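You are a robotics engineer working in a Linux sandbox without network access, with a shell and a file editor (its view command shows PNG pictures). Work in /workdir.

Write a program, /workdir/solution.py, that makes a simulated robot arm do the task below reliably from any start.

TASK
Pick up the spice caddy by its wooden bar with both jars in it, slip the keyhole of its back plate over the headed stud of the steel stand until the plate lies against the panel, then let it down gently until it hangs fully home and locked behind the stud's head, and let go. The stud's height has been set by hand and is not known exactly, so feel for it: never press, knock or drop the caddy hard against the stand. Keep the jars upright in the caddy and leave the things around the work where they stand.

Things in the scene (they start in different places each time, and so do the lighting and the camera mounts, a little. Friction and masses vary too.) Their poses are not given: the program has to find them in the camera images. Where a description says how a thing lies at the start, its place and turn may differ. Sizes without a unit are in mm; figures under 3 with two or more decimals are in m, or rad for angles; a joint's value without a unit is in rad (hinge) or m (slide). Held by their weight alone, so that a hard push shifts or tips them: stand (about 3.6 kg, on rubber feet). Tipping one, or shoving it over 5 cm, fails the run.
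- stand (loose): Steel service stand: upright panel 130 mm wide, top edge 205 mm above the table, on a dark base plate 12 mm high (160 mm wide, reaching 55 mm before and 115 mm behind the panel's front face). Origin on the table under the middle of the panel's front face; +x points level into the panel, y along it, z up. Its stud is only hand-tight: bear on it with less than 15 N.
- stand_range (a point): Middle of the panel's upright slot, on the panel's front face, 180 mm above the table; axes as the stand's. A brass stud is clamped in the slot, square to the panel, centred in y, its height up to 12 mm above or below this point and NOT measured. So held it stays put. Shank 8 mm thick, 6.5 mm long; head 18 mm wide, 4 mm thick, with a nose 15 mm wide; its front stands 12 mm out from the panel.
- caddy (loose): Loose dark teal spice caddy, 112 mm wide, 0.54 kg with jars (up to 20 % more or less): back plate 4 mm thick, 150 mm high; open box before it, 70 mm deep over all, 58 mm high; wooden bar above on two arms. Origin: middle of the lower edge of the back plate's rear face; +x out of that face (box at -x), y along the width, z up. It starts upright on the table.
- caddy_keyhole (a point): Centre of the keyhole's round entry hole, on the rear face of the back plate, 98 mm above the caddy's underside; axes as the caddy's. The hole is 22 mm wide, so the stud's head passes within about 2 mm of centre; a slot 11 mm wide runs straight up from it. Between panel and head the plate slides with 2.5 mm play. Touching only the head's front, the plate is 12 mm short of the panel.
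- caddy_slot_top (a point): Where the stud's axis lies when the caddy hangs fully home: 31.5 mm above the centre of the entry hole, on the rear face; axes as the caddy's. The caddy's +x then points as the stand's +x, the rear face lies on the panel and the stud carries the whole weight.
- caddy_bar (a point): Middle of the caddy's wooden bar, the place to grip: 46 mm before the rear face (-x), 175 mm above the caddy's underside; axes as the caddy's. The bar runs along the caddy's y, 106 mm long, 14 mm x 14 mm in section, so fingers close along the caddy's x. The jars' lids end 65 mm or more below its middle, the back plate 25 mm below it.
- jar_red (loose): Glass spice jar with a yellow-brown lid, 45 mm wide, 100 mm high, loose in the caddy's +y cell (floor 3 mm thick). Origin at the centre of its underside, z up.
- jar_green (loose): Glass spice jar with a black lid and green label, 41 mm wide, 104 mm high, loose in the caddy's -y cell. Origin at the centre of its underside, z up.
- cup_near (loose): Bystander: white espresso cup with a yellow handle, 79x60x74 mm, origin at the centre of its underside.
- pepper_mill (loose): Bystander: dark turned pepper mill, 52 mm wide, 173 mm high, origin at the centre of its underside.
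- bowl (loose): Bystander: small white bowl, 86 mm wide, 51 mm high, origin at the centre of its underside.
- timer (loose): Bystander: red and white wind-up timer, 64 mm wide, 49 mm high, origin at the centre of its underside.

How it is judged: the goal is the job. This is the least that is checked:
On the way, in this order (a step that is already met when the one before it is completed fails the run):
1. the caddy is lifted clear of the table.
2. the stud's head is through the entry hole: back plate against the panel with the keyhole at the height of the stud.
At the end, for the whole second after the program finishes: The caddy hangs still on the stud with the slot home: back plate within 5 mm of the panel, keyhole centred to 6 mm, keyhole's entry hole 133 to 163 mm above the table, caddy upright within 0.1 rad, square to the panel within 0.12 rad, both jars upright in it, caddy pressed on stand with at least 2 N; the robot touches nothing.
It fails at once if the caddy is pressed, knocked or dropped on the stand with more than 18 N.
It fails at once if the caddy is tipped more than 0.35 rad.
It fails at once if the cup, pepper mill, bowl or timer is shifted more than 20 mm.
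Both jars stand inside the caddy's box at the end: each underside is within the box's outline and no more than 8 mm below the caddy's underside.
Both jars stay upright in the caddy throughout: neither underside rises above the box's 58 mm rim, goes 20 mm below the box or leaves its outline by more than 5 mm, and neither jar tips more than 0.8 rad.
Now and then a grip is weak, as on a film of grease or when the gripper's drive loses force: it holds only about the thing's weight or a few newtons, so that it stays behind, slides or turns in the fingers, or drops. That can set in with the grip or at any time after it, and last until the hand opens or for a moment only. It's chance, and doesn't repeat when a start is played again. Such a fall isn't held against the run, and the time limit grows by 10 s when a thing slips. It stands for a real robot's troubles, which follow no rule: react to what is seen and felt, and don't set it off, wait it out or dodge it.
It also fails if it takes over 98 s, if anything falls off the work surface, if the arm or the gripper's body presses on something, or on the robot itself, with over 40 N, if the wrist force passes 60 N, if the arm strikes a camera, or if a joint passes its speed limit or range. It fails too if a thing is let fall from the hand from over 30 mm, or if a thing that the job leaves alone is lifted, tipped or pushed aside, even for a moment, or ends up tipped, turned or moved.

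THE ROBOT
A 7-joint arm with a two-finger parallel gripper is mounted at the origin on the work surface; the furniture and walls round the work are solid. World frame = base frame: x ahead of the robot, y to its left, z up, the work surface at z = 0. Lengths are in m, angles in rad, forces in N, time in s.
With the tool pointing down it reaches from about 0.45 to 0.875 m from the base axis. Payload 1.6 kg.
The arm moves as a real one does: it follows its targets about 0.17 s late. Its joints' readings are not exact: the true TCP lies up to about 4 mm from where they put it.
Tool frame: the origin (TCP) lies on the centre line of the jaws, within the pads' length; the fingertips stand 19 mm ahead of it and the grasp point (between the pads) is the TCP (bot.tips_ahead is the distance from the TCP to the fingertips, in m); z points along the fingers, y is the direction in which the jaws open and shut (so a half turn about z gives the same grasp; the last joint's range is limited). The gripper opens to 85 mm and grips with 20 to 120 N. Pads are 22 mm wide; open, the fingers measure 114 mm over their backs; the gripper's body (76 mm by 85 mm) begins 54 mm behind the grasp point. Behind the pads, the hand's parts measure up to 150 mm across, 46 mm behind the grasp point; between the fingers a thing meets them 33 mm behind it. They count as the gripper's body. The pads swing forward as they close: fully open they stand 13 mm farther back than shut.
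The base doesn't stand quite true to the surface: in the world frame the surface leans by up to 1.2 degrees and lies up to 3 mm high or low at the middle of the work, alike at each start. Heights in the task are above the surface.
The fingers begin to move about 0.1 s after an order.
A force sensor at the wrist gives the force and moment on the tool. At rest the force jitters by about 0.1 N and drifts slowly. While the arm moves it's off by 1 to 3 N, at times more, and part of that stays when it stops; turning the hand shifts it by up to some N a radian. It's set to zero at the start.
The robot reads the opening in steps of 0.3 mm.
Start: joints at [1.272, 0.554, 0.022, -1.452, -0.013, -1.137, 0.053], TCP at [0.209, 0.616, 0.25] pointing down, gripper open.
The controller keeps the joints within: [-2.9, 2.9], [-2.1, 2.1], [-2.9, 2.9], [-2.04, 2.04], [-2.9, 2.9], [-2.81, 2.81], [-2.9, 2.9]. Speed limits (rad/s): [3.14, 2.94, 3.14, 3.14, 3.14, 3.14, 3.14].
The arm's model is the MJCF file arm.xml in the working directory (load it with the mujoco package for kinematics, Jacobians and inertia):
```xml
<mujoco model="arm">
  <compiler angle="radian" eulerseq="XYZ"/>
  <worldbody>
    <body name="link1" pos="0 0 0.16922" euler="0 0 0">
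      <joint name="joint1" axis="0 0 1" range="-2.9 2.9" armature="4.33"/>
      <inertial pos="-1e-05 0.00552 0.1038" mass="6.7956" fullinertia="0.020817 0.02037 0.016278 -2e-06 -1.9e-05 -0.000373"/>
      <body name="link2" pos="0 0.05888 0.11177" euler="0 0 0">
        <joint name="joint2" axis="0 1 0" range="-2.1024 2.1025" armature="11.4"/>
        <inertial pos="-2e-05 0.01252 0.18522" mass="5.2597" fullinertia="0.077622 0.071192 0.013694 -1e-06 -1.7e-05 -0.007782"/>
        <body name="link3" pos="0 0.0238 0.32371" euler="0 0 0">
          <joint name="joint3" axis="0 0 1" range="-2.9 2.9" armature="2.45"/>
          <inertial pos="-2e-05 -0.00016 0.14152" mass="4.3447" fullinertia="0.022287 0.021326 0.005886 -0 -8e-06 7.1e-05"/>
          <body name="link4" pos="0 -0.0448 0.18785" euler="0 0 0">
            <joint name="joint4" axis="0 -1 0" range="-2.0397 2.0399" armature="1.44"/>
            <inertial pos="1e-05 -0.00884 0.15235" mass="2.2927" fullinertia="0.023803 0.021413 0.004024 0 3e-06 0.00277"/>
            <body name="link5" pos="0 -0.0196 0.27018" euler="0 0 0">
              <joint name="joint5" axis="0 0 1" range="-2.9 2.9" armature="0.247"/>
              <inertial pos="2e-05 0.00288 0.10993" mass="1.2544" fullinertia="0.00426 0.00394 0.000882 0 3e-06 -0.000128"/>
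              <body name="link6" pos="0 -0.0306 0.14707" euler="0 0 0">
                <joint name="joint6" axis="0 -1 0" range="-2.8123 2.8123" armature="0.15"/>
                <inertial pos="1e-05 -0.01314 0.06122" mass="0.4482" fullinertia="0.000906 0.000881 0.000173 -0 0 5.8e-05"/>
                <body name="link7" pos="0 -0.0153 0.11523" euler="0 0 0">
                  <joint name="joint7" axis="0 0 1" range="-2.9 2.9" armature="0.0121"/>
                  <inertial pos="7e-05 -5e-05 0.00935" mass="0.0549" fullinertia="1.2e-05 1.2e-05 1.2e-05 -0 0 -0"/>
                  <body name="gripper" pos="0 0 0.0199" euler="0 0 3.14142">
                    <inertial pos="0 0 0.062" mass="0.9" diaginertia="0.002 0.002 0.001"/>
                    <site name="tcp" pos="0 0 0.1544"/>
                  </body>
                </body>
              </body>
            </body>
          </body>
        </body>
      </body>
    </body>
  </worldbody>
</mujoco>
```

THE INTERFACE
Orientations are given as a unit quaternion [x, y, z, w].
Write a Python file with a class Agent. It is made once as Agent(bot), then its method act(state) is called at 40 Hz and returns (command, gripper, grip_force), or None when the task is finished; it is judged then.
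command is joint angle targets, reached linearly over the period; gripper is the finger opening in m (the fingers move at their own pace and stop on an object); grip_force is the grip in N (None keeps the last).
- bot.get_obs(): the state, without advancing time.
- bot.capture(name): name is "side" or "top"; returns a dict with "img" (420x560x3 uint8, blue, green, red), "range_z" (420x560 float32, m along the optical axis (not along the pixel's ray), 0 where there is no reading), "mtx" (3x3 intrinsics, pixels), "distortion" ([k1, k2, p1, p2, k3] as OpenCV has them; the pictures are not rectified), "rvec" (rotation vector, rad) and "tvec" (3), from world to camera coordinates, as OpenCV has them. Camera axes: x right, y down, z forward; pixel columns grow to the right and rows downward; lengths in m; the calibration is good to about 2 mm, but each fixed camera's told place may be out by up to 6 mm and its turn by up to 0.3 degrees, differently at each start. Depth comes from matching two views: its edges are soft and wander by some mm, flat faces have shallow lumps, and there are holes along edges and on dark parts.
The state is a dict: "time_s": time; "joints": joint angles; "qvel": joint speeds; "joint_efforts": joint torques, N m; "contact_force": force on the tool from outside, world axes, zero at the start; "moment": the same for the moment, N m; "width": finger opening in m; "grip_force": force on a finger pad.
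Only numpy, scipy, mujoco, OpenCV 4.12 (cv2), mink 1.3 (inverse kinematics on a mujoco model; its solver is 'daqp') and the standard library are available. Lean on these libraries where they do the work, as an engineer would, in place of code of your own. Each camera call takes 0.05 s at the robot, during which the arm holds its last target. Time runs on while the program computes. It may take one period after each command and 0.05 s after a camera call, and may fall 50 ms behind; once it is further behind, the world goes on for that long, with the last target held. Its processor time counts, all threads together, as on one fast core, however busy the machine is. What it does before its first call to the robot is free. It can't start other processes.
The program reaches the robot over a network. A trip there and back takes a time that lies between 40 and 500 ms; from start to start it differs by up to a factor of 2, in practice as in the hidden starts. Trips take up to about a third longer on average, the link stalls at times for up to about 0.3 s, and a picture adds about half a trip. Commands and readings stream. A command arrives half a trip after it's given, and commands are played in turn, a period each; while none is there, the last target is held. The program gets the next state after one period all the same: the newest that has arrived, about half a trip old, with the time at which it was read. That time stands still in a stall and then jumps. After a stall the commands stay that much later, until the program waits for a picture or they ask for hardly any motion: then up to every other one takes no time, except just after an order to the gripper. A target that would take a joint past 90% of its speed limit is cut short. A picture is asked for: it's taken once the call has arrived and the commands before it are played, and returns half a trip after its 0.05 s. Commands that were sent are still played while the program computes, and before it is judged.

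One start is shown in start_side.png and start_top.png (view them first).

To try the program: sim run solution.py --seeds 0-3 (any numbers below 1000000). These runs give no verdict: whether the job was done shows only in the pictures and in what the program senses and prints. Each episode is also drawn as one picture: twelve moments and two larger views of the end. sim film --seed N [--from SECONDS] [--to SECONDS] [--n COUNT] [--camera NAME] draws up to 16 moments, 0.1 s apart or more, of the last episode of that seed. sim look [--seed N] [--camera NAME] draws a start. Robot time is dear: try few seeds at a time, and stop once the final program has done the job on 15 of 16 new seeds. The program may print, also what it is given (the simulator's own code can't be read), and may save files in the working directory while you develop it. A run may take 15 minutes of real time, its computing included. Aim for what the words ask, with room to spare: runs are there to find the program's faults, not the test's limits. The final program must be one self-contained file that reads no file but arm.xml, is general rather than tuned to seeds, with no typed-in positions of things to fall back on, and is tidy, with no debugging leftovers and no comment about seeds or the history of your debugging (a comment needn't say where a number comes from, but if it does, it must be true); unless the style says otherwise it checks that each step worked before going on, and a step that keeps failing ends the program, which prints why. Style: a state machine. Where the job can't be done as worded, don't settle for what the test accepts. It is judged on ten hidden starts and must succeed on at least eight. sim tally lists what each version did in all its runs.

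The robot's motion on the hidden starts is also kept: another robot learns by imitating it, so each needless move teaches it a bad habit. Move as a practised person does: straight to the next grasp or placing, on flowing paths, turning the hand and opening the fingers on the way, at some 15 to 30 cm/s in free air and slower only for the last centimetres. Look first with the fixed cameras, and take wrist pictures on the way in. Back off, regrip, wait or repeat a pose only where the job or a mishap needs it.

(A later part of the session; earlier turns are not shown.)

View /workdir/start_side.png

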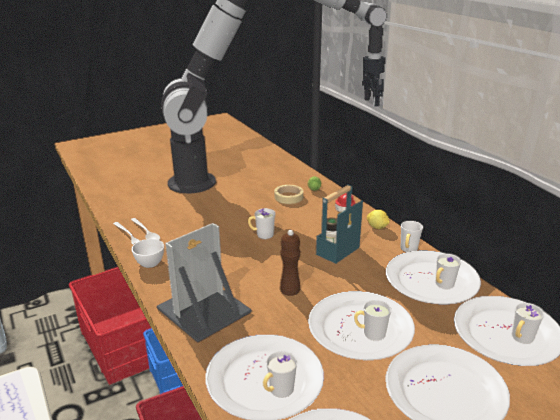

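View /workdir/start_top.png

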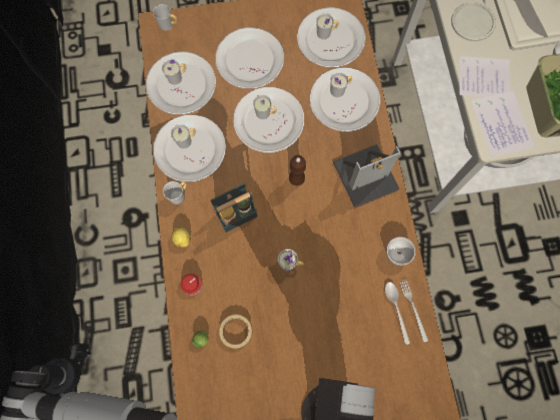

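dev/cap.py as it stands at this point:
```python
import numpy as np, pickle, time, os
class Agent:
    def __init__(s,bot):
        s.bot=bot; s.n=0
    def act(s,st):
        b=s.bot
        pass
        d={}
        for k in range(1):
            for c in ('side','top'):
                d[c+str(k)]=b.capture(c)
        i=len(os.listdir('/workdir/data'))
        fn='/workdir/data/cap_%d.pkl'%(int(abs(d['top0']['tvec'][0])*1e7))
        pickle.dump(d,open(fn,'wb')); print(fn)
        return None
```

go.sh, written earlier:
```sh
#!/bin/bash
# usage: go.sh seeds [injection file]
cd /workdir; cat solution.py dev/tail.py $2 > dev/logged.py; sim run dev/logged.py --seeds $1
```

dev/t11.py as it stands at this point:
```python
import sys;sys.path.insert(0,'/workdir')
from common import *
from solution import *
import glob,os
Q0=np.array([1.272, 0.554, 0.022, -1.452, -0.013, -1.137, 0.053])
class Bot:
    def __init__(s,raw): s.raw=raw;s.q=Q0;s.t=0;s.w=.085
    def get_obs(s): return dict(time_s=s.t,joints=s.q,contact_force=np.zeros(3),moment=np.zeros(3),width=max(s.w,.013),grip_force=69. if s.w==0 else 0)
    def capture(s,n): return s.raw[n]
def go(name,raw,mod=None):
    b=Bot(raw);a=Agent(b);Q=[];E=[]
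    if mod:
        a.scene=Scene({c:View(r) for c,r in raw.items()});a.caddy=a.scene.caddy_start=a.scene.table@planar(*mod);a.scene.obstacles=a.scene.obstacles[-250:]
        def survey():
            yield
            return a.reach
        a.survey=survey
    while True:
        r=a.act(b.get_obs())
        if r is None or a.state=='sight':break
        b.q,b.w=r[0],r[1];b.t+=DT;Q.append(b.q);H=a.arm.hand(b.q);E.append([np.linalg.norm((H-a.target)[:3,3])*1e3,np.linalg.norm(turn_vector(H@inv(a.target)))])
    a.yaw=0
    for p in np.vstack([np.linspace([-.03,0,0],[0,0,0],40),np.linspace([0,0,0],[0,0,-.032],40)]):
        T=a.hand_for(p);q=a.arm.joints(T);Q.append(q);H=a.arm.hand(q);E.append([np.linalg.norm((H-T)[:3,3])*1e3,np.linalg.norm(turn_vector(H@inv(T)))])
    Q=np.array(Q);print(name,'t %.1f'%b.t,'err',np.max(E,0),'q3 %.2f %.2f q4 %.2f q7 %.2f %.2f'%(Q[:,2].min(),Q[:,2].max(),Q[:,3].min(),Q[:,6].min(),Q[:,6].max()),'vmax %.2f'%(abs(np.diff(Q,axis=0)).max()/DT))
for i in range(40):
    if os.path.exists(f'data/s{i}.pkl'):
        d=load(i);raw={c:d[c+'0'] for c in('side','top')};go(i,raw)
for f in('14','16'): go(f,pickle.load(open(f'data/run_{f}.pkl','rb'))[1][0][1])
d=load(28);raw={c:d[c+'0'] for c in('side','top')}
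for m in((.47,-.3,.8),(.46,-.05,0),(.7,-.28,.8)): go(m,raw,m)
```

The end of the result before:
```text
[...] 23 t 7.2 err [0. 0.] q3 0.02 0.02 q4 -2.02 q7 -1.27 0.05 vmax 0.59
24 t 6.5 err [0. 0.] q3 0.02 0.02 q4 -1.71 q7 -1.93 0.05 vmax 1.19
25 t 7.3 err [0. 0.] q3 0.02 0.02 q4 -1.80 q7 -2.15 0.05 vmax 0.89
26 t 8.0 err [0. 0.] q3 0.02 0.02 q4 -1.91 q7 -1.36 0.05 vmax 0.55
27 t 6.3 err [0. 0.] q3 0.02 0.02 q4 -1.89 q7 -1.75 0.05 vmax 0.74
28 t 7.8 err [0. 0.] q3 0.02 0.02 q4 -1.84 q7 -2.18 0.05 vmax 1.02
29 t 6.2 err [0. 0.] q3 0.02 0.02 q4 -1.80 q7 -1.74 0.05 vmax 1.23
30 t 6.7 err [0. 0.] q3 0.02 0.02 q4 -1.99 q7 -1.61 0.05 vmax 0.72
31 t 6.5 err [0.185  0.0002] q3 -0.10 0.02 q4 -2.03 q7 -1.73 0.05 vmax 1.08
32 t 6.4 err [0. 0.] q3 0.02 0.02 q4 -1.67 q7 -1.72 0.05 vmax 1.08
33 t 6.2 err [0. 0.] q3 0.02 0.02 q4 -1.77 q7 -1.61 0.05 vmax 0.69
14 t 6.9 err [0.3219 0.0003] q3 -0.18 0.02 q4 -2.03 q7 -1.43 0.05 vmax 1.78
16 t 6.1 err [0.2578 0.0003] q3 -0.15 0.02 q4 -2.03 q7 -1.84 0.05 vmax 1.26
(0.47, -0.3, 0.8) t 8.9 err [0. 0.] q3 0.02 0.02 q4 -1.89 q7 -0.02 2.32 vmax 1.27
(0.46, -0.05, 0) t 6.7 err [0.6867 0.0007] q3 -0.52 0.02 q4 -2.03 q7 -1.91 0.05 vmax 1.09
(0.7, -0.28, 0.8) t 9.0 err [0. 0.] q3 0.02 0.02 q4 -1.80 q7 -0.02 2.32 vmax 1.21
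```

```bash
cd /workdir; sed -n '1,75p' solution.py; echo ......; sed -n '/^class Scene/,/^# -* motion/p' solution.py; awk 'length>120{print FILENAME": "FNR}' solution.py; wc -l solution.py
```

```bash
cd /workdir; sed -n '/^def carry_route/,$p' solution.py
```

```text
"""Hang the spice caddy on the stand's stud.

Box models of the stand and the caddy are fitted to the edges in both fixed cameras. The wing nut
behind the panel hints at the stud's height. A second side picture, with the caddy held before the
panel, lines the keyhole up; the rest is done by feel.

    survey > reach > grip > carry > sight > enter (<> seek) > lower > release > done

Mishaps lead to back_out (entry failed), set_down (caddy sits badly in the hand) or find (caddy lost).
"""
from collections import Counter, deque
from itertools import product

import cv2
import mink
import mujoco
import numpy as np
from scipy import ndimage
from scipy.interpolate import BSpline
from scipy.spatial.transform import Rotation

MM = 1e-3
DT = 0.025
UP = np.array([0.0, 0.0, 1.0])


def boxes(*rows):
    """Rows of (x0, x1, y0, y1, z0, z1) in mm -> array [box, low/high, axis] in m."""
    return np.array(rows, float).reshape(-1, 3, 2).transpose(0, 2, 1) * MM


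# Shapes as the cameras see them, each in its own frame.
STAND = boxes((-55, 115, -80, 80, 0, 8),                                  # base plate
              (0, 4, -65, 65, 8, 205),                                    # panel
              (0, 22, -65, -61, 8, 205), (0, 22, 61, 65, 8, 205))         # its flanges
CADDY = boxes((-4, 0, -56, 56, 0, 150),                                   # back plate
              (-70, 0, -56, 56, 0, 59),                                   # box
              (-53, -39, -56, -53, 58, 183), (-53, -39, 53, 56, 58, 183),  # arms
              (-51.8, -40.2, -53, 53, 169.2, 180.8))                      # bar, corners rounded
CADDY_BULK = boxes((-70, 0, -56, 56, 0, 185))
BAR = np.array([-46, 0, 175]) * MM
KEYHOLE = np.array([0, 0, 98]) * MM
SLOT_LENGTH = 31.5 * MM
STUD_LENGTH = 12 * MM
STUD_RANGE = (168 * MM, 192 * MM)
NUT_OFFSET = np.array([12, 0, 1]) * MM   # from the stud's foot to the middle of the nut's image

PIXEL_SIGMA = 0.8       # per edge point; generous, since neighbours err alike
# Expected errors of the caddy's pose (shift, then turn about the bar, in its own axes).
FIRM = np.array([3.5 * MM, 2 * MM, 1.5 * MM, 0.01, 0.008, 0.005])
SLIPPED = np.array([3.5 * MM, 3 * MM, 15 * MM, 0.15, 0.008, 0.005])
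HANGING = np.array([2 * MM, 2 * MM, 2 * MM, 0.02, 0.02, 0.02])
STANDING = np.array([30 * MM, 30 * MM, 1.5 * MM, 0.005, 0.005, 0.3])
LEANING = np.array([30 * MM, 30 * MM, 3 * MM, 0.02, 0.05, 0.3])

GRIP_FORCE, FULL_GRIP_FORCE = 70.0, 120.0
WIDE_OPENING, NARROW_OPENING = 50 * MM, 36 * MM     # narrow keeps the fingers off the panel
GRIP_DEPTH = 5 * MM     # TCP below the bar's middle
NEAREST = 0.5           # closer to the origin than this, the elbow meets its limit
SIGHT_GAP = 30 * MM     # plate to panel for the second picture
LEAN = 0.008            # plate's top towards the panel, so that it touches near the stud
SKEW = 0.004            # one side edge ahead, so that meeting the panel twists the hand
PRESS = 2.0             # force that keeps the plate on the stud's nose or the panel
CARRY_TURN = (0.15, 0.9)    # shares of the way between which the caddy is turned
NARROW_STROKES = np.array([(0, 0), (0, 7), (0, -8)]) * MM     # (y, z) corners of the search for the hole
WIDE_STROKES = np.array([(0, 0), (0, 15), (0, -15), (4.5, -15), (4.5, 15), (-4.5, 15), (-4.5, -15)]) * MM
DESCENT = np.array([[0, 3, 9, 11, 25, 28, 29.5],            # way down the slot
                    [3, 4.5, 4.5, 6, 6, 3, 1.7]]) * MM      # and speed there


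# ---------------------------------------------------------------- geometry

def rot(vector):
    return cv2.Rodrigues(np.asarray(vector, float))[0]

......
class Scene:
    """The table, the stand and the cameras' pose errors, fitted together with the standing caddy."""

    CAMERA = {"side": slice(0, 6), "top": slice(6, 12)}
    TABLE_AT, STAND_AT, CADDY_AT = slice(12, 15), slice(15, 18), slice(18, 21)
    CAMERA_SIGMA = np.tile([3.5 * MM] * 3 + [0.003] * 3, 2)

    def __init__(self, views):
        clouds = {name: view.cloud() for name, view in views.items()}
        x = np.zeros(21)
        tables, patches = {}, {}
        for name, (points, colours) in clouds.items():
            wood = points[is_wood(colours)][::7]
            k, on = fit_plane(wood)
            patches[name] = wood[on][::max(1, on.sum() // 40)]
            patches[name][:, 2] = k[0] + patches[name][:, :2] @ k[1:]
            tables[name] = plane_pose(k)
            x[self.TABLE_AT] += k / len(views)

        edges = []
        rest = np.vstack([apply(inv(tables[name]), points) for name, (points, _) in clouds.items()])
        rest = rest[rest[:, 2] > 0.1]
        for label, model, template, at in (("stand", STAND, STAND_TEMPLATE, self.STAND_AT),
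                                           ("caddy", CADDY, CADDY_TEMPLATE, self.CADDY_AT)):
            guesses = template.find(rest)
            if not guesses:
                raise NotSeen(f"the {label} isn't in the pictures")
            fits = {name: max((fit_on_table(view, model, tables[name], guess) for guess in guesses),
                              key=lambda fit: fit[0]) for name, view in views.items()}
            agreeing, x[at], _ = max(fits.values(), key=lambda fit: fit[0])
            if agreeing < 60:
                raise NotSeen(f"nothing in the pictures has the {label}'s outline")
            edges += [(name, at, found) for name, (agreeing, place, found) in fits.items()
                      if agreeing >= 40 and np.abs(planar(*place) - planar(*x[at])).max() < 0.06]
            rest = rest[box_distance(model, apply(inv(planar(*x[at])), rest)) > 0.025]

        def told(x):
            return {name: nudge(x[self.CAMERA[name]], view.centre) for name, view in views.items()}

        def residuals(x):
            errors, table = told(x), plane_pose(x[self.TABLE_AT])
            level = [apply(inv(errors[name] @ table), patch)[:, 2] / 0.005 for name, patch in patches.items()]
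            misfit = [e.errors(errors[name] @ table @ planar(*x[at])) * e.weight for name, at, e in edges]
            return np.concatenate([x[:12] / self.CAMERA_SIGMA, *level]), np.concatenate(misfit)

        x, _ = gauss_newton(residuals, x, (5.0, 1.0, 0.35))
        self.told = told(x)     # from the world to the world as each camera's told pose has it
        self.table = plane_pose(x[self.TABLE_AT])
        self.stand = self.table @ planar(*x[self.STAND_AT])
        self.caddy_start = self.table @ planar(*x[self.CADDY_AT])
        height = stud_height(views["side"], self.told["side"] @ self.stand)
        self.stud_hinted = height is not None
        self.stud = self.stand @ pose(p=UP * (height if self.stud_hinted else np.mean(STUD_RANGE)))

        points = np.vstack([apply(inv(self.told[name]), points) for name, (points, _) in clouds.items()])
        points = points[apply(inv(self.table), points)[:, 2] > 0.02]
        points = points[box_distance(CADDY_BULK, apply(inv(self.caddy_start), points)) > 0.028]
        for name, view in views.items():
            # What a camera sees right through is only the other one's smeared depth.
            room = view.room_behind(apply(self.told[name], points))
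            points = points[(room < 0.03) | np.isinf(room)]
        # The stand goes in by its shape: its depth readings smear at the edges.
        points = points[box_distance(STAND[1:], apply(inv(self.stand), points)) > 0.035]
        _, first, count = np.unique(np.floor(points / 0.012).astype(int), axis=0,
                                    return_index=True, return_counts=True)
        base_plate = np.mgrid[-55:116:17, -80:81:16, 12:13].reshape(3, -1).T * MM
        panel = np.mgrid[0:23:22, -65:66:13, 25:206:20].reshape(3, -1).T * MM
        self.obstacles = np.vstack([points[first[count >= 4]], apply(self.stand, np.vstack([base_plate, panel])),
                                    apply(self.stud, np.array([-STUD_LENGTH, 0, 0]))])

    def fit_caddy(self, views, expected, sigma, start=np.zeros(6)):
        """Pull an expected pose of the caddy on to the pictures' edges."""
        def seen(name, x):
            return self.told[name] @ expected @ nudge(x, BAR)

        def residuals(x):
            return x / sigma, np.concatenate([e.errors(seen(name, x)) * e.weight for name, e in edges.items()])

        x = start
        for reach in (6, 4, 2.5, 1.5, 1.5):
            edges = {name: view.match_edges(CADDY, seen(name, x), reach, (STAND, self.told[name] @ self.stand))
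                     for name, view in views.items()}
            x, information = gauss_newton(residuals, x, (0.2 * reach,))
        errors = np.concatenate([e.errors(seen(name, x)) for name, e in edges.items()])
        return Sighting(expected @ nudge(x, BAR), x, np.linalg.inv(information), errors,
                        sum(e.unhidden for e in edges.values()))

    def held_caddy(self, views, expected, sigma, slipped):
        """The caddy near where the hand should have it; looks wider if it has slipped, or seems to."""
        if not slipped:
            close = self.fit_caddy(views, expected, sigma)
            if best_of([close]) and np.sum((close.offset / sigma) ** 2) < 7:
                return close
        return best_of([self.fit_caddy(views, expected, SLIPPED, np.array([0, 0, -drop, roll, 0, 0]))
                        for drop, roll in product((0, 10 * MM, 20 * MM), (0, -0.15, 0.15))])

    def loose_caddy(self, views, last):
        """The caddy standing on the table or on the stand's base, after it was last at pose `last`."""
        points = np.vstack([apply(inv(self.told[name]), view.cloud()[0]) for name, view in views.items()])
        points = points[points[:, 2] > 0.08]
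        points = points[box_distance(STAND, apply(inv(self.stand), points)) > 0.012]
        guesses = [ground_plan(inv(self.table) @ last)] + CADDY_TEMPLATE.find(apply(inv(self.table), points))
        on_base = pose(p=12 * MM * UP)
        half_on_base = nudge(np.array([0, 0, 0, 0, -0.2, 0]), np.array([-70, 0, 0]) * MM)
        sightings = []
        for guess in guesses:
            standing = self.table @ planar(*guess)
            sightings.append(self.fit_caddy(views, standing, STANDING))
            if box_distance(STAND, apply(inv(self.stand), standing[None, :3, 3]))[0] < 0.03:
                sightings += [self.fit_caddy(views, standing @ on_base, STANDING),
                              self.fit_caddy(views, standing @ half_on_base, LEANING)]
        return best_of(sightings, 80)

    def hanging_caddy(self, views, height_tolerance=16 * MM):
        """The caddy with the top of its slot on the stud, unless it fits better at another height."""
        home = self.stud @ pose(p=-KEYHOLE - SLOT_LENGTH * UP)
        best = best_of([self.fit_caddy(views, home @ pose(p=height * MM * UP), HANGING)
                        for height in (0, 12, 24, 36, -14, -28)])
        if best is None or best.agreeing < 0.8 * best.matched:
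            return None
        miss = apply(inv(self.stud) @ best.pose, KEYHOLE + SLOT_LENGTH * UP)
        return best if np.all(abs(miss) < [8 * MM, 6 * MM, height_tolerance]) else None


def best_of(sightings, least=40):
    """The sighting that the edges bear out best, if there is a sound one."""
    sound = [s for s in sightings if s is not None and s.agreeing >= max(least, 0.65 * s.matched)]
    return max(sound, key=lambda s: s.score, default=None)


class Sighting:
    """A fitted pose of the caddy, its offset from the expected one and that offset's covariance."""

    def __init__(self, pose, offset, covariance, errors, unhidden):
        self.pose, self.offset, self.covariance = pose, offset, covariance
        self.matched, self.agreeing = len(errors), int(np.sum(abs(errors) < 0.5))
        self.score = self.agreeing - 0.6 * (unhidden - self.agreeing)


class NotSeen(Exception):
    """The pictures don't show a thing the job needs."""


# ---------------------------------------------------------------- motion
1059 solution.py
```

```text
def carry_route(start, goal, obstacles):
    """Corners of a short path for the bar that keeps the caddy clear of the obstacles, from one
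    pose of the caddy to the one before the panel; None if there is none."""
    a, b = apply(start, BAR), apply(goal, BAR)
    inward = goal[:3, 0]
    if np.linalg.norm((b - a)[:2]) < 0.06:
        # It stands at the foot of the panel: draw it out from under the stud as it rises.
        return [a, a + 0.012 * UP, np.r_[b[:2], a[2] + 0.015] - 0.005 * inward, b]
    across = np.cross(UP, b - a)
    across /= np.linalg.norm(across)
    nearest = min(NEAREST, np.linalg.norm(a) - 0.01, np.linalg.norm(b) - 0.015)
    sideways = goal[:3, 1] * np.sign(goal[:3, 1] @ (a - b))
    routes = []
    for rise, slant, swerve in product((0, 0.025, 0.05, 0.1, 0.16), (0, 0.05, 0.14), np.arange(-0.12, 0.13, 0.04)):
        level = max(a[2], b[2]) + rise
        lifted = np.r_[a[:2], level]
        before = np.r_[(b - 0.025 * inward + slant * sideways)[:2], level]
        corners = [a, a + 0.02 * UP, lifted, (lifted + before) / 2 + swerve * across, before, b]
        path = curve(corners, 41)
        if np.linalg.norm(path, axis=1).min() >= nearest:
            routes.append((arc_length(path)[-1] + rise + 0.3 * slant, corners, path))
    obstacles = obstacles[np.linalg.norm((obstacles - (a + b) / 2)[:, :2], axis=1) < np.linalg.norm(b - a) / 2 + 0.13]
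    # Near both ends the caddy is only asked to keep the room it has there.
    steps = np.arange(41)
    end_room = np.minimum(clearance(start, obstacles) + 0.002 * steps,
                          clearance(goal, obstacles) + 0.002 * steps[::-1]) - 0.004
    routes.sort(key=lambda route: route[0])
    for margin, (_, corners, path) in product((0.025, 0.012), routes):
        poses = poses_along(path, start, goal, CARRY_TURN) @ pose(p=-BAR)
        if all(clearance(T, obstacles) >= min(margin, room) for T, room in zip(poses, end_room)):
            return corners
    return None


def beyond(value, band):
    """What is left of a value outside a dead band."""
    return value - np.clip(value, -band, band)


# ---------------------------------------------------------------- the state machine

class Lost(Exception):
    """The caddy has left the fingers."""


class GiveUp(Exception):
    """The job can't be finished."""


class Agent:
    """Each state is a generator that yields once a period and returns the next state.

    At the stand, `aim` is where the keyhole is sent and `keyhole()` where it is, both from the
    stud's foot in the stand's axes.
    """

    TRIES = {"survey": 3, "reach": 5, "grip": 6, "sight": 6, "find": 5, "lower": 4}

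    def __init__(self, bot):
        self.bot = bot
        state = bot.get_obs()
        self.arm = Arm(state["joints"])
        self.target = self.arm.hand(state["joints"])
        self.opening, self.grip_force = state["width"], GRIP_FORCE
        self.readings = deque(maxlen=3)
        self.time, self.stale = -1.0, 0
        self.holding = False
        self.machine = self.run()

    def act(self, state):
        self.read(state)
        if self.holding:
            self.pad_forces.append(self.pad_force)
            if self.weak():
                self.grip_force = FULL_GRIP_FORCE
        try:
            next(self.machine)
        except StopIteration:
            return None
        return self.arm.joints(self.target), self.opening, self.grip_force

    def run(self):
        visits = Counter()
        state, self.trouble = self.survey, ""
        try:
            while state is not None:
                self.state = state.__name__
                visits[self.state] += 1
                if visits[self.state] > self.TRIES.get(self.state, np.inf):
                    raise GiveUp(f"'{self.state}' keeps failing; last trouble: {self.trouble}")
                try:
                    state = yield from state()
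                except Lost:
                    state = self.mishap("the caddy slipped out of the fingers", self.find)
            print("done: the caddy hangs on the stud")
        except GiveUp as reason:
            print(f"giving up: {reason}")

    def mishap(self, trouble, next_state):
        self.trouble = trouble
        print(f"{self.time:.1f} s, {self.state}: {trouble}")
        return next_state

    # ---- senses

    def read(self, state):
        self.stale = self.stale + 1 if state["time_s"] == self.time else 0
        if not self.stale:
            self.readings.append(np.r_[state["contact_force"], state["moment"]])
        self.time, self.width, self.pad_force = state["time_s"], state["width"], state["grip_force"]
        self.hand = self.arm.hand(state["joints"])
        self.wrench = np.mean(self.readings, axis=0)

    def look(self, *names):
        views = {name: View(self.bot.capture(name)) for name in names}
        self.read(self.bot.get_obs())
        return views

    def keyhole(self):
        return apply(inv(self.scene.stud) @ self.hand @ self.in_hand, KEYHOLE)

    def felt(self):
        """Force of the stand on the caddy (stand's axes) and its moment about the upright through the keyhole."""
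        force, moment = (self.wrench - self.free_wrench).reshape(2, 3) @ self.scene.stud[:3, :3]
        return force, moment[2] + BAR[0] * force[1]

    def dropped(self):
        return self.holding and self.width < 9 * MM

    def slipped(self):
        """Whether the bar has moved between the pads since it was last seen, which makes their force waver."""
        settled = self.pad_forces[6:]
        return bool(settled) and max(settled) - min(settled) > 3.5

    def weak(self):
        return self.pad_force < 0.65 * GRIP_FORCE

    # ---- moves

    def tick(self):
        yield
        if self.dropped():
            raise Lost

    def wait(self, seconds):
        for _ in range(round(seconds / DT)):
            yield from self.tick()

    def move(self, corners, goal, speed=0.28, accel=0.7, end_speed=0.05, turning=(0.0, 0.85), until=None):
        """Lead the hand along a rounded path from its target through `corners` to the pose `goal`.
        Stops early, and returns True, once `until()` holds."""
        path = curve([self.target[:3, 3], *corners, goal[:3, 3]])
        if arc_length(path)[-1] < 0.2 * MM:
            return False
        poses = poses_along(timed(path, speed, accel, end_speed), self.target, goal, turning)
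        for i, self.target in enumerate(poses):
            yield
            if until is not None and until():
                return True
            if self.dropped():
                for ahead in (1, 2, 3, 3, 4, 4):
                    self.target = poses[min(i + ahead, len(poses) - 1)]
                    yield
                raise Lost
        return False

    def hand_for(self, aim):
        """The hand's pose that puts the keyhole at `aim`, with the plate square to the panel."""
        return self.scene.stud @ pose(rot([0, LEAN, self.yaw]), aim) @ pose(p=-KEYHOLE) @ inv(self.in_hand)

    def creep(self, velocity):
        """Move the aim on for one period, unless the link has stalled and nothing can be felt."""
        if self.stale < 3:
            self.aim = self.aim + DT * np.asarray(velocity)
        self.target = self.hand_for(self.aim)
        yield from self.tick()

    @staticmethod
    def giving_way(force, band=1.0):
        """Speed along the panel with which the caddy follows the stud's sideways push."""
        return np.clip(0.8 * MM * beyond(force, band), -3 * MM, 3 * MM) * [0, 1, 1]

    def pressing(self, force):
        """Speed towards the panel that brings the pressure to PRESS: a PI rule in velocity form."""
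        lack = PRESS + force[0]
        change, self.lack = lack - self.lack, lack
        return np.array([0.15 * MM * change / DT + 0.12 * MM * lack, 0, 0])

    def let_go(self):
        self.holding, self.opening = False, NARROW_OPENING
        for _ in range(round(1.5 / DT)):
            yield
            if self.width > 24 * MM:
                return

    def rise_clear(self):
        """Open the fingers and lift them off the bar."""
        yield from self.let_go()
        yield from self.move([], pose(p=0.06 * UP) @ self.target, speed=0.2, end_speed=0.2)

    # ---- states

    def survey(self):
        try:
            self.scene = Scene(self.look("side", "top"))
        except NotSeen as reason:
            yield
            return self.mishap(str(reason), self.survey)
        self.caddy = self.scene.caddy_start
        return self.reach

    def reach(self):
        """Swing over everything on the table and come down on the bar."""
        x, y, up = self.caddy[:3, :3].T
        here, bar = self.target[:3, 3], apply(self.caddy, BAR - GRIP_DEPTH * UP)
        grasp = self.arm.handier([pose(np.c_[side * y, side * x, -up], bar) for side in (1, -1)], self.target)
        corners = [bar + 0.02 * up]
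        if np.linalg.norm((bar - here)[:2]) > 0.05:
            over = bar + 0.115 * up
            middle = np.r_[(here + bar)[:2] / 2, over[2]]
            middle[:2] *= max(1, 0.55 * min(1, np.linalg.norm(bar - here) / 0.6) / np.hypot(*middle[:2]))
            corners = [middle, over] + corners
        else:
            corners = [bar + up * max(0.04, (here - bar) @ up)] + corners
        by_panel = np.linalg.norm((bar - self.scene.stud[:3, 3])[:2]) < 0.1
        self.opening = NARROW_OPENING if by_panel else WIDE_OPENING
        self.empty_wrench = self.wrench
        if (yield from self.move(corners, grasp, end_speed=0.04,
                                 until=lambda: np.linalg.norm((self.wrench - self.empty_wrench)[:3]) > 10)):
            self.target = self.hand
            yield from self.rise_clear()
            return self.mishap("the fingers met something on the way to the bar", self.find)
        return self.grip

    def grip(self):
        yield from self.wait(0.1)
        self.opening, self.grip_force = 0.0, GRIP_FORCE
        yield from self.wait(0.2)
        self.empty_wrench = self.wrench
        self.before_panel = self.scene.stud @ pose(rot([0, LEAN, 0]), (-SIGHT_GAP, 0, 0)) @ pose(p=-KEYHOLE)
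        self.route = carry_route(self.caddy, self.before_panel, self.scene.obstacles)
        if self.route is None:
            raise GiveUp("there is no clear way to carry the caddy to the stand")
        for _ in range(round(1.5 / DT)):
            yield
            if self.pad_force > 0.9 * GRIP_FORCE:
                break
        if not 10 * MM < self.width < 18 * MM:
            yield from self.rise_clear()
            return self.mishap(f"the fingers closed to {self.width / MM:.0f} mm, not on the bar", self.find)
        if self.weak():
            return self.mishap("the grip is weak", self.loosen)
        # The pads centre and square the bar; along it and in height it stays where it stood.
        turn = self.target[:3, :3].T @ self.caddy[:3, :3]
        bar = apply(inv(self.hand) @ self.caddy, BAR) * [1, 0, 1]
        self.gripped = self.in_hand = pose(turn, bar - turn @ BAR)
        self.sigma, self.search_wide = FIRM, not self.scene.stud_hinted
        self.holding, self.pad_forces = True, []
        return self.carry

    def loosen(self):
        """Open the fingers around the standing caddy, to close them anew."""
        yield from self.let_go()
        return self.grip

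    def carry(self):
        grasp = self.target
        offset = grasp[:3, 3] - self.route[0]
        corners = [corner + offset for corner in self.route[1:-1]]
        if (yield from self.move(corners, self.before_panel @ inv(self.in_hand), speed=0.24, accel=0.55,
                                 turning=CARRY_TURN,
                                 until=lambda: self.weak() and self.target[2, 3] < grasp[2, 3] + 20 * MM)):
            self.holding = False
            yield from self.move([], grasp, speed=0.04, accel=0.3)
            return self.mishap("the grip weakened as the lift began", self.loosen)
        return self.sight

    def sight(self):
        """See where the held caddy is against the stand, and bring the keyhole close before the stud."""
        yield from self.wait(0.25)
        views = self.look("side")
        hand = self.hand
        seen = self.scene.held_caddy(views, hand @ self.in_hand, self.sigma, self.slipped())
        self.pad_forces = []
        yield from self.wait(0.075)
        if seen is None:
            self.in_hand = self.in_hand @ pose(p=-0.015 * UP)
            return self.mishap("the caddy isn't seen where the hand should have it", self.set_down)
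        self.in_hand, self.covariance = inv(hand) @ seen.pose, seen.covariance
        slip = inv(self.gripped) @ self.in_hand
        if apply(slip, BAR)[2] - BAR[2] < -16 * MM or np.linalg.norm(turn_vector(slip)) > 0.15:
            return self.mishap("the caddy has slid or turned far in the fingers", self.set_down)
        if self.weak():
            return self.mishap("the grip has gone weak", self.set_down)
        load = self.empty_wrench[2] - self.wrench[2]
        if not 2 < load < 9:
            return self.mishap(f"the hand feels a load of {load:.1f} N, not the caddy's weight", self.set_down)
        self.weight, self.free_wrench = np.clip(load, 4.3, 6.3), self.wrench
        self.creep_gap = STUD_LENGTH + MM + 2.6 * np.sqrt(self.covariance[0, 0])
        self.aim, self.yaw = np.array([-self.creep_gap, 0, 0]), SKEW
        self.entry = self.first_touch = self.sweep = None
        self.rim_touches = 0
        yield from self.move([], self.hand_for(self.aim), speed=0.04, accel=0.2, end_speed=0.012)
        return self.enter

    def enter(self):
        """Creep towards the panel, letting the stud's nose guide the hole, until something stops the plate."""
        while True:
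            force, _ = self.felt()
            at = self.keyhole()
            if self.aim[0] > 12 * MM:
                return self.mishap("the panel isn't felt where it was seen", self.back_out)
            if self.slipped() and self.aim[0] < -0.7 * STUD_LENGTH:
                return self.mishap("the caddy has moved in the fingers", self.back_out)
            if self.first_touch is None:
                # The moment shows a light touch long before the noisier force does.
                change = self.wrench - self.free_wrench
                if -force[0] > 1.5 * PRESS or (at[0] > -self.creep_gap and np.linalg.norm(change[3:5]) > 0.12):
                    self.first_touch = at[0]
                else:
                    self.free_wrench = self.free_wrench + 0.04 * change
            elif -force[0] > PRESS:
                break
            speed = 4.5 * MM * np.clip(2 - np.linalg.norm(force[1:]) / 2.5, 0, 1)
            yield from self.creep([speed, 0, 0] + self.giving_way(force))

        # The nose pushes near the plate's middle, the panel at its leading side edge.
        self.aim[0], self.lack = at[0], 0.0
        pushes = []
        for _ in range(6):
            force, twist = self.felt()
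            pushes.append((force[0], twist))
            yield from self.creep(self.pressing(force))
        push, twist = np.abs(np.mean(pushes, axis=0))
        through = twist > 25 * MM * push or at[0] > min(self.first_touch + 0.6 * STUD_LENGTH, 3 * MM)
        return self.lower if through else self.seek

    def seek(self):
        """The plate is on the stud's nose: slide it lightly until the nose finds the hole."""
        if self.sweep is None:
            # One picture is vague along its line of sight. The touch on the nose settles that,
            # which gives a better place for the hole; upright strokes around it follow.
            self.touched(self.first_touch, -STUD_LENGTH + 0.3 * MM)
            strokes = WIDE_STROKES if self.search_wide else NARROW_STROKES
            self.sweep = deque(np.r_[0, stroke] for stroke in strokes)
        depth, periods, patience = self.keyhole()[0], 0, 0
        while self.sweep and self.rim_touches < 6 and not self.slipped():
            force, _ = self.felt()
            at = self.keyhole()
            periods, patience = periods + 1, patience - 1
            sideways = np.linalg.norm(force[1:])
            if patience <= 0 and sideways > 0.9 + 0.5 * abs(force[0]):
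                # More than friction: the nose has caught the rim, which pushes towards the centre.
                self.aim[1:] = at[1:]
                self.sweep.appendleft(np.r_[0, at[1:] + 3.5 * MM * force[1:] / sideways])
                self.rim_touches, patience = self.rim_touches + 1, round(1.6 / DT)
            way = self.sweep[0] - self.aim * [0, 1, 1]
            arrived = np.linalg.norm(way) < 0.2 * MM
            clear = -force[0] < 0.3 * PRESS or at[0] > depth + 2.5 * MM
            if clear and periods > 10 and (arrived or patience <= 0):
                return self.enter
            if arrived and patience <= 0:
                self.sweep.popleft()
            yield from self.creep(self.pressing(force) + (0 if arrived else 3.5 * MM * way / np.linalg.norm(way)))
        self.search_wide = True
        return self.mishap("the hole wasn't found by feel", self.back_out)

    def touched(self, believed, actual):
        """Correct the caddy's place in the hand by a touch at a known distance from the panel."""
        shift = self.covariance[:3, 0] / (self.covariance[0, 0] + (0.5 * MM) ** 2) * (actual - believed)
        self.in_hand = self.in_hand @ pose(p=shift)
        self.aim = self.aim + shift
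        if self.first_touch is not None:
            self.first_touch += shift[0]
        self.sigma = np.r_[MM, FIRM[1:]]

    def lower(self):
        """Slide the plate down the panel until the stud carries the caddy."""
        self.entry, jolted = self.keyhole(), False
        for _ in range(round(25 / DT)):
            force, twist = self.felt()
            at = self.keyhole()
            carried = force[2] + 0.3 * min(force[0], 0)
            if carried > 0.7 * self.weight:
                self.aim[2] = at[2] + 0.3 * MM
                yield from self.creep(self.pressing(force))
                break
            travel = self.entry[2] - self.aim[2]
            if travel > SLOT_LENGTH + 11 * MM:
                self.touched(self.entry[0], -STUD_LENGTH)
                return self.mishap("no stud was felt at the slot's top", self.back_out)
            # After a jolt the caddy may hang lower in the fingers, and come home at any moment.
            jolted |= abs(self.readings[-1][2] - self.wrench[2]) > 1.3 or self.slipped()
            speed = min(np.interp(travel, *DESCENT), 2.5 * MM if jolted else np.inf)
            if carried > 1.5:
                self.aim[2] = max(self.aim[2], at[2] - 0.6 * MM)
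            if not self.stale:
                self.yaw = np.clip(self.yaw + DT * 0.08 * beyond(twist, 0.03), -0.05, 0.05)
            yield from self.creep(self.pressing(force) + self.giving_way(force, 0.7) * [0, 1, 0] - speed * UP)
        else:
            return self.mishap("the caddy doesn't come down", self.back_out)
        if abs(self.entry[2] - at[2] - SLOT_LENGTH) < 5.5 * MM:
            return self.release
        # Borne too early or too late: it has either snagged or slid in the fingers.
        yield from self.wait(0.2)
        if self.scene.hanging_caddy(self.look("side"), height_tolerance=7 * MM):
            return self.release
        return self.mishap("the caddy snagged on the way down", self.back_out)

    def release(self):
        self.caddy = self.hand @ self.in_hand
        yield from self.rise_clear()
        if not self.scene.hanging_caddy(self.look("side")):
            return self.mishap("the caddy isn't seen hanging after it was let go", self.find)
        return None

    def back_out(self):
        """Undo an entry: back up to the hole's height if the caddy was lowered, then straight off the stud."""
        on_nose = self.keyhole()[0] < -0.55 * STUD_LENGTH
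        if self.entry is not None and not on_nose:
            self.aim[0] -= 0.5 * MM
            while self.aim[2] < self.entry[2] and self.felt()[0][2] > -4:
                yield from self.creep(5 * MM * UP + self.giving_way(self.felt()[0]) * [0, 1, 0])
        while self.aim[0] > -self.creep_gap:
            force, _ = self.felt()
            if force[0] > 3:
                self.aim[0], self.lack = self.keyhole()[0] + 2 * MM, 0.0
                return self.mishap("the stud's head is behind the plate after all", self.lower)
            yield from self.creep([-4.5 * MM, 0, 0] + self.giving_way(force))
        yield from self.move([self.hand_for([-SIGHT_GAP, *self.aim[1:]])[:3, 3]], self.hand_for([-SIGHT_GAP, 0, 0]),
                             speed=0.08, accel=0.3)
        return self.sight

    def set_down(self):
        """Stand the caddy on the nearest free spot back along its way, to take a new grip."""
        scene, held = self.scene, self.target @ self.in_hand
        path = curve(self.route, 41)
        spots = poses_along(path, self.caddy, self.before_panel, CARRY_TURN) @ pose(p=-BAR)
        for index in range(len(spots) - 1, -1, -1):
            spot = scene.table @ planar(*ground_plan(inv(scene.table) @ spots[index]))
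            if clearance(spot, scene.obstacles) > 0.025:
                break
        else:
            index, spot = 0, scene.caddy_start
        offset = self.target[:3, 3] - apply(held, BAR)
        back = [point + offset for point in path[:max(index, 20):-4][1:]]
        above = pose(p=0.01 * UP) @ spot @ inv(self.in_hand)
        over = np.r_[above[:2, 3], max(path[max(index, 20), 2], above[2, 3] + 0.02)]
        yield from self.move(back + [over], above, speed=0.18, accel=0.45)
        yield from self.move([], pose(p=-0.03 * UP) @ above, speed=0.005, accel=0.2,
                             until=lambda: self.wrench[2] > self.empty_wrench[2] - 1.5)
        self.target, self.caddy = self.hand, spot
        yield from self.rise_clear()
        return self.find

    def find(self):
        """Look for the caddy after it has left the hand; the arm steps aside only if it must."""
        scene = self.scene
        last = self.hand @ self.in_hand if self.holding else self.caddy
        at_stand = np.linalg.norm((apply(last, BAR) - scene.stud[:3, 3])[:2]) < 0.11
        self.holding, self.opening = False, NARROW_OPENING
        yield from self.wait(0.4)
        views = self.look("side")
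        if at_stand and scene.hanging_caddy(views):
            return self.release
        seen = None if at_stand else scene.loose_caddy(views, last)
        if seen is None:
            here = self.target[:3, 3]
            high = np.r_[here[:2], max(here[2], 0.3)]
            aside = pose(self.target[:3, :3], rot(UP * (-0.55 if here[1] > 0.05 else 0.65)) @ high)
            yield from self.move([high, (high + aside[:3, 3]) * [0.53, 0.53, 0.5]], aside, end_speed=0.2)
            views = self.look("side", "top")
            hanging = scene.hanging_caddy(views)
            seen = best_of([hanging, scene.loose_caddy(views, last)])
            if seen is None:
                raise GiveUp("the caddy isn't seen hanging or standing upright anywhere")
            if seen is hanging:
                return None
        self.caddy = seen.pose
        return self.reach
```

```bash
cd /workdir; python - <<'E'
s=open('solution.py').read()
def rep(a,b):
    global s
    assert s.count(a)==1,(s.count(a),a); s=s.replace(a,b)
rep("Mishaps lead to back_out (entry failed), set_down (caddy sits badly in the hand) or find (caddy lost).",
"Mishaps lead to loosen (weak grip), back_out (entry failed), set_down (caddy sits badly in the hand)\nor find (caddy lost). A state that is entered too often ends the program, which prints why.")
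rep('''np.mean(STUD_RANGE)))

        points =''','''np.mean(STUD_RANGE)))
        self.obstacles = self.map_obstacles(views, clouds)

    def map_obstacles(self, views, clouds):
        """World points on all that rises from the table, except the caddy."""
        points =''')
rep('''        self.obstacles = np.vstack([points[first[count >= 4]], apply(self.stand, np.vstack([base_plate, panel])),
                                    apply(self.stud''','''        return np.vstack([points[first[count >= 4]], apply(self.stand, np.vstack([base_plate, panel])),
                          apply(self.stud''')
rep("    def grip(self):\n",'    def grip(self):\n        """Close on the bar, and plan the way to the stand while the fingers move."""\n')
rep("    def carry(self):\n",'    def carry(self):\n        """Lift the caddy and bring it before the panel in one sweep."""\n')
rep("    def release(self):\n",'    def release(self):\n        """Let go, rise, and see that the caddy hangs."""\n')
rep("    def survey(self):\n",'    def survey(self):\n        """Find the table, the stand, the caddy and the obstacles with both cameras."""\n')
rep("        self.aim, self.yaw = np.array([-self.creep_gap","        self.aim, self.yaw = np.array([-self.creep_gap")
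rep("        self.creep_gap = STUD_LENGTH","        # Creeping starts where the stud's nose may be met at the earliest.\n        self.creep_gap = STUD_LENGTH")
rep("            carried = force[2] + 0.3 * min(force[0], 0)\n","            carried = force[2] + 0.3 * min(force[0], 0)     # less the panel's friction\n")
open('solution.py','w').write(s)
E
cat > dev/inj_flip.py <<'E'
Arm.handier=lambda s,goals,now: goals[1]
E
dev/go.sh 28 dev/inj_flip.py flip; sim run solution.py --seeds 100-103
```

```text
seed 28: ran (26.02 s, 0.44 s of it while the program computed)
  peaks (forces smoothed over 0.04 s; joint_speed as a share of its limit): {'wrist_N': 7.83, 'joint_speed': 0.32}
  printed:
    0.4 reach   | 5.2 grip   | 5.8 carry   | 8.9 sight   | [off [-1.2 -2.3 -0.5 -4.4  0.1 -0.6] sd [2.1 0.9 1. ] 164 186 ] 10.3 enter   | 15.0 lower [ 0.4 -0.2 -0.3]  | 23.2 release [  0.1   0.1 -32. ] yaw -0.006 | [home (array([ -0.1,  -0.4,  -0.2,   1. , -10.5,  -5.9]), 115, 121) ]
    done: the caddy hangs on the stud
    
    peaks {'enter': 3.7, 'seek': 0.0, 'lower': 5.7, 'release': 7.1, 'back_out': 0.0} stud 180.2 W 4.9 minpad 68
    /workdir/data/run_137952.pkl
seed 28 drawn, picture: /workdir/pics/film_52_28.png
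1 run
seed 100: ran (26.31 s, 0.52 s of it while the program computed)
  peaks (forces smoothed over 0.04 s; joint_speed as a share of its limit): {'wrist_N': 7.11, 'joint_speed': 0.34}
  printed:
    done: the caddy hangs on the stud
seed 101: ran (25.52 s, 0.53 s of it while the program computed)
  peaks (forces smoothed over 0.04 s; joint_speed as a share of its limit): {'wrist_N': 7.27, 'joint_speed': 0.27}
  printed:
    done: the caddy hangs on the stud
seed 102: ran (25.7 s, 0.42 s of it while the program computed)
  peaks (forces smoothed over 0.04 s; joint_speed as a share of its limit): {'wrist_N': 7.56, 'joint_speed': 0.7}
  printed:
    done: the caddy hangs on the stud
seed 103: ran (25.01 s, 0.37 s of it while the program computed)
  peaks (forces smoothed over 0.04 s; joint_speed as a share of its limit): {'wrist_N': 7.32, 'joint_speed': 0.31}
  printed:
    done: the caddy hangs on the stud
seed 100 drawn, picture: /workdir/pics/film_56_100.png
seed 101 drawn, picture: /workdir/pics/film_56_101.png
seed 102 drawn, picture: /workdir/pics/film_56_102.png
seed 103 drawn, picture: /workdir/pics/film_56_103.png
4 run
```

View /workdir/pics/film_56_102.png

```bash
cd /workdir; sim run dev/cap.py --seeds 102 | tail -2; mv data/cap_*.pkl data/s102.pkl; sed -e '/^for i in range(40)/,$d' -e 's/Q=np.array(Q);print(name,/Q=np.array(Q);D=abs(np.diff(Q,axis=0))\/DT;print(name,D.max(0).round(1),D.argmax(0)*DT,/' dev/t11.py > dev/t12.py; cat >> dev/t12.py <<'E'
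for i in(102,10,18,29):
    d=load(i);go(i,{c:d[c+'0'] for c in('side','top')})
go(14,pickle.load(open('data/run_14.pkl','rb'))[1][0][1])
E
python dev/t12.py
```

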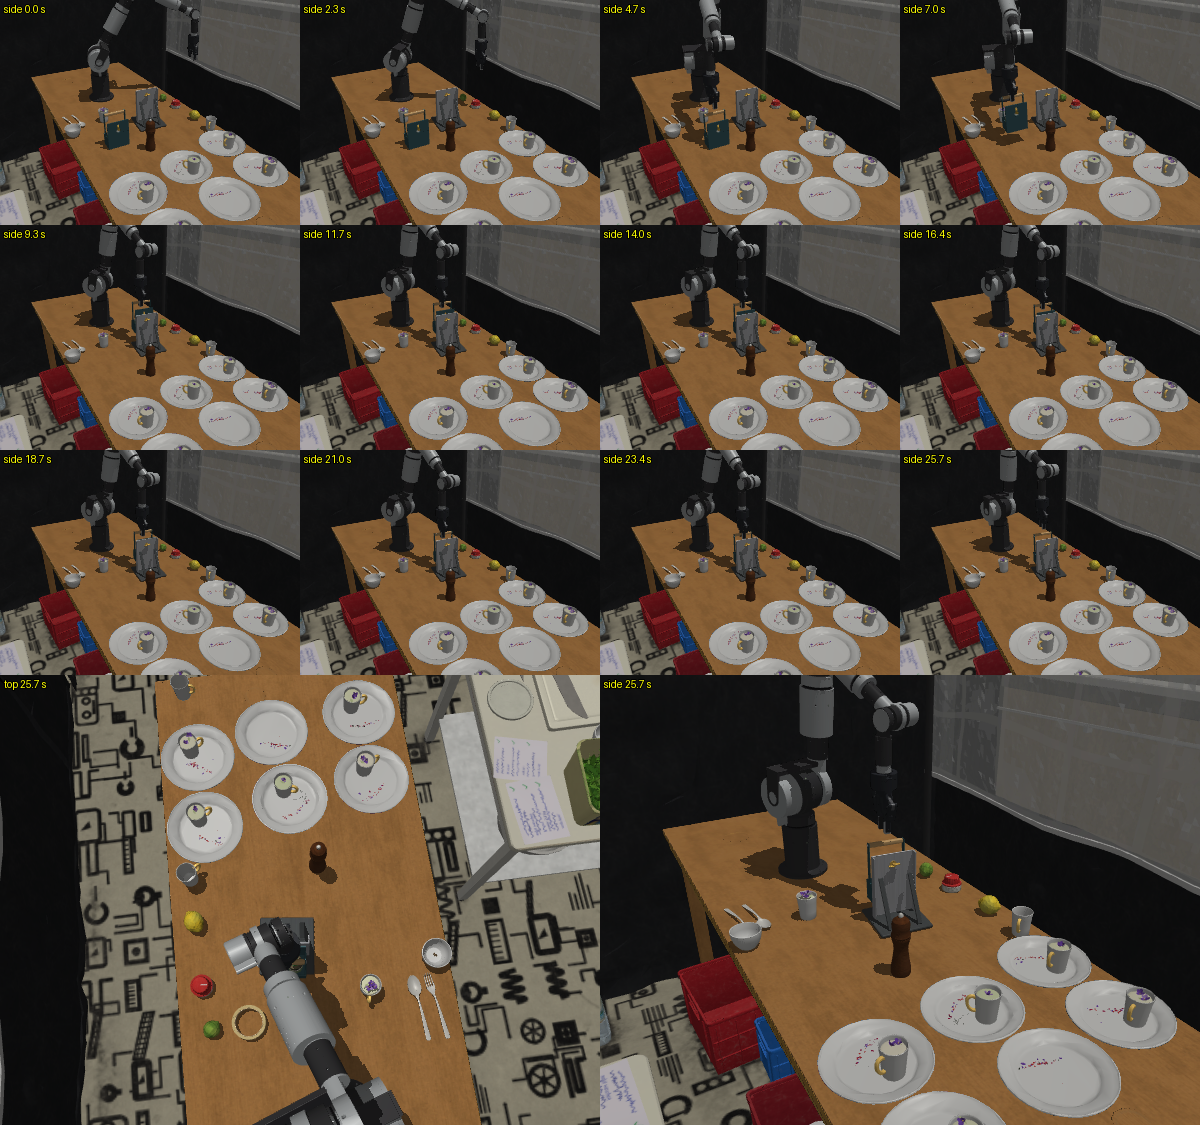

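```text
    /workdir/data/cap_1333634.pkl
1 run
102 [2.5 0.4 2.4 0.6 0.3 0.4 0.7] [6.15  5.6   6.15  5.7   6.15  5.025 6.65 ] t 7.5 err [1.2717 0.0013] q3 -0.68 0.02 q4 -2.03 q7 -1.71 0.05 vmax 2.54
10 [0.5 0.3 0.  0.4 0.  0.4 1.7] [2.05  0.525 5.125 0.5   2.25  5.05  5.75 ] t 6.8 err [0. 0.] q3 0.02 0.02 q4 -1.78 q7 -2.42 0.05 vmax 1.71
18 [0.9 0.5 1.  0.4 0.4 0.5 0.6] [4.075 4.025 4.075 0.5   3.975 2.6   2.05 ] t 5.7 err [0.2922 0.0003] q3 -0.22 0.02 q4 -2.03 q7 -1.48 0.05 vmax 1.02
29 [0.5 0.2 0.  0.3 0.  0.4 1.2] [1.4   4.275 4.25  4.375 4.35  2.375 1.225] t 6.2 err [0. 0.] q3 0.02 0.02 q4 -1.80 q7 -1.74 0.05 vmax 1.23
14 [1.8 0.4 1.4 0.5 0.1 0.5 0.6] [5.775 5.375 5.775 5.425 5.775 4.8   2.375] t 6.9 err [0.3219 0.0003] q3 -0.18 0.02 q4 -2.03 q7 -1.43 0.05 vmax 1.78
```

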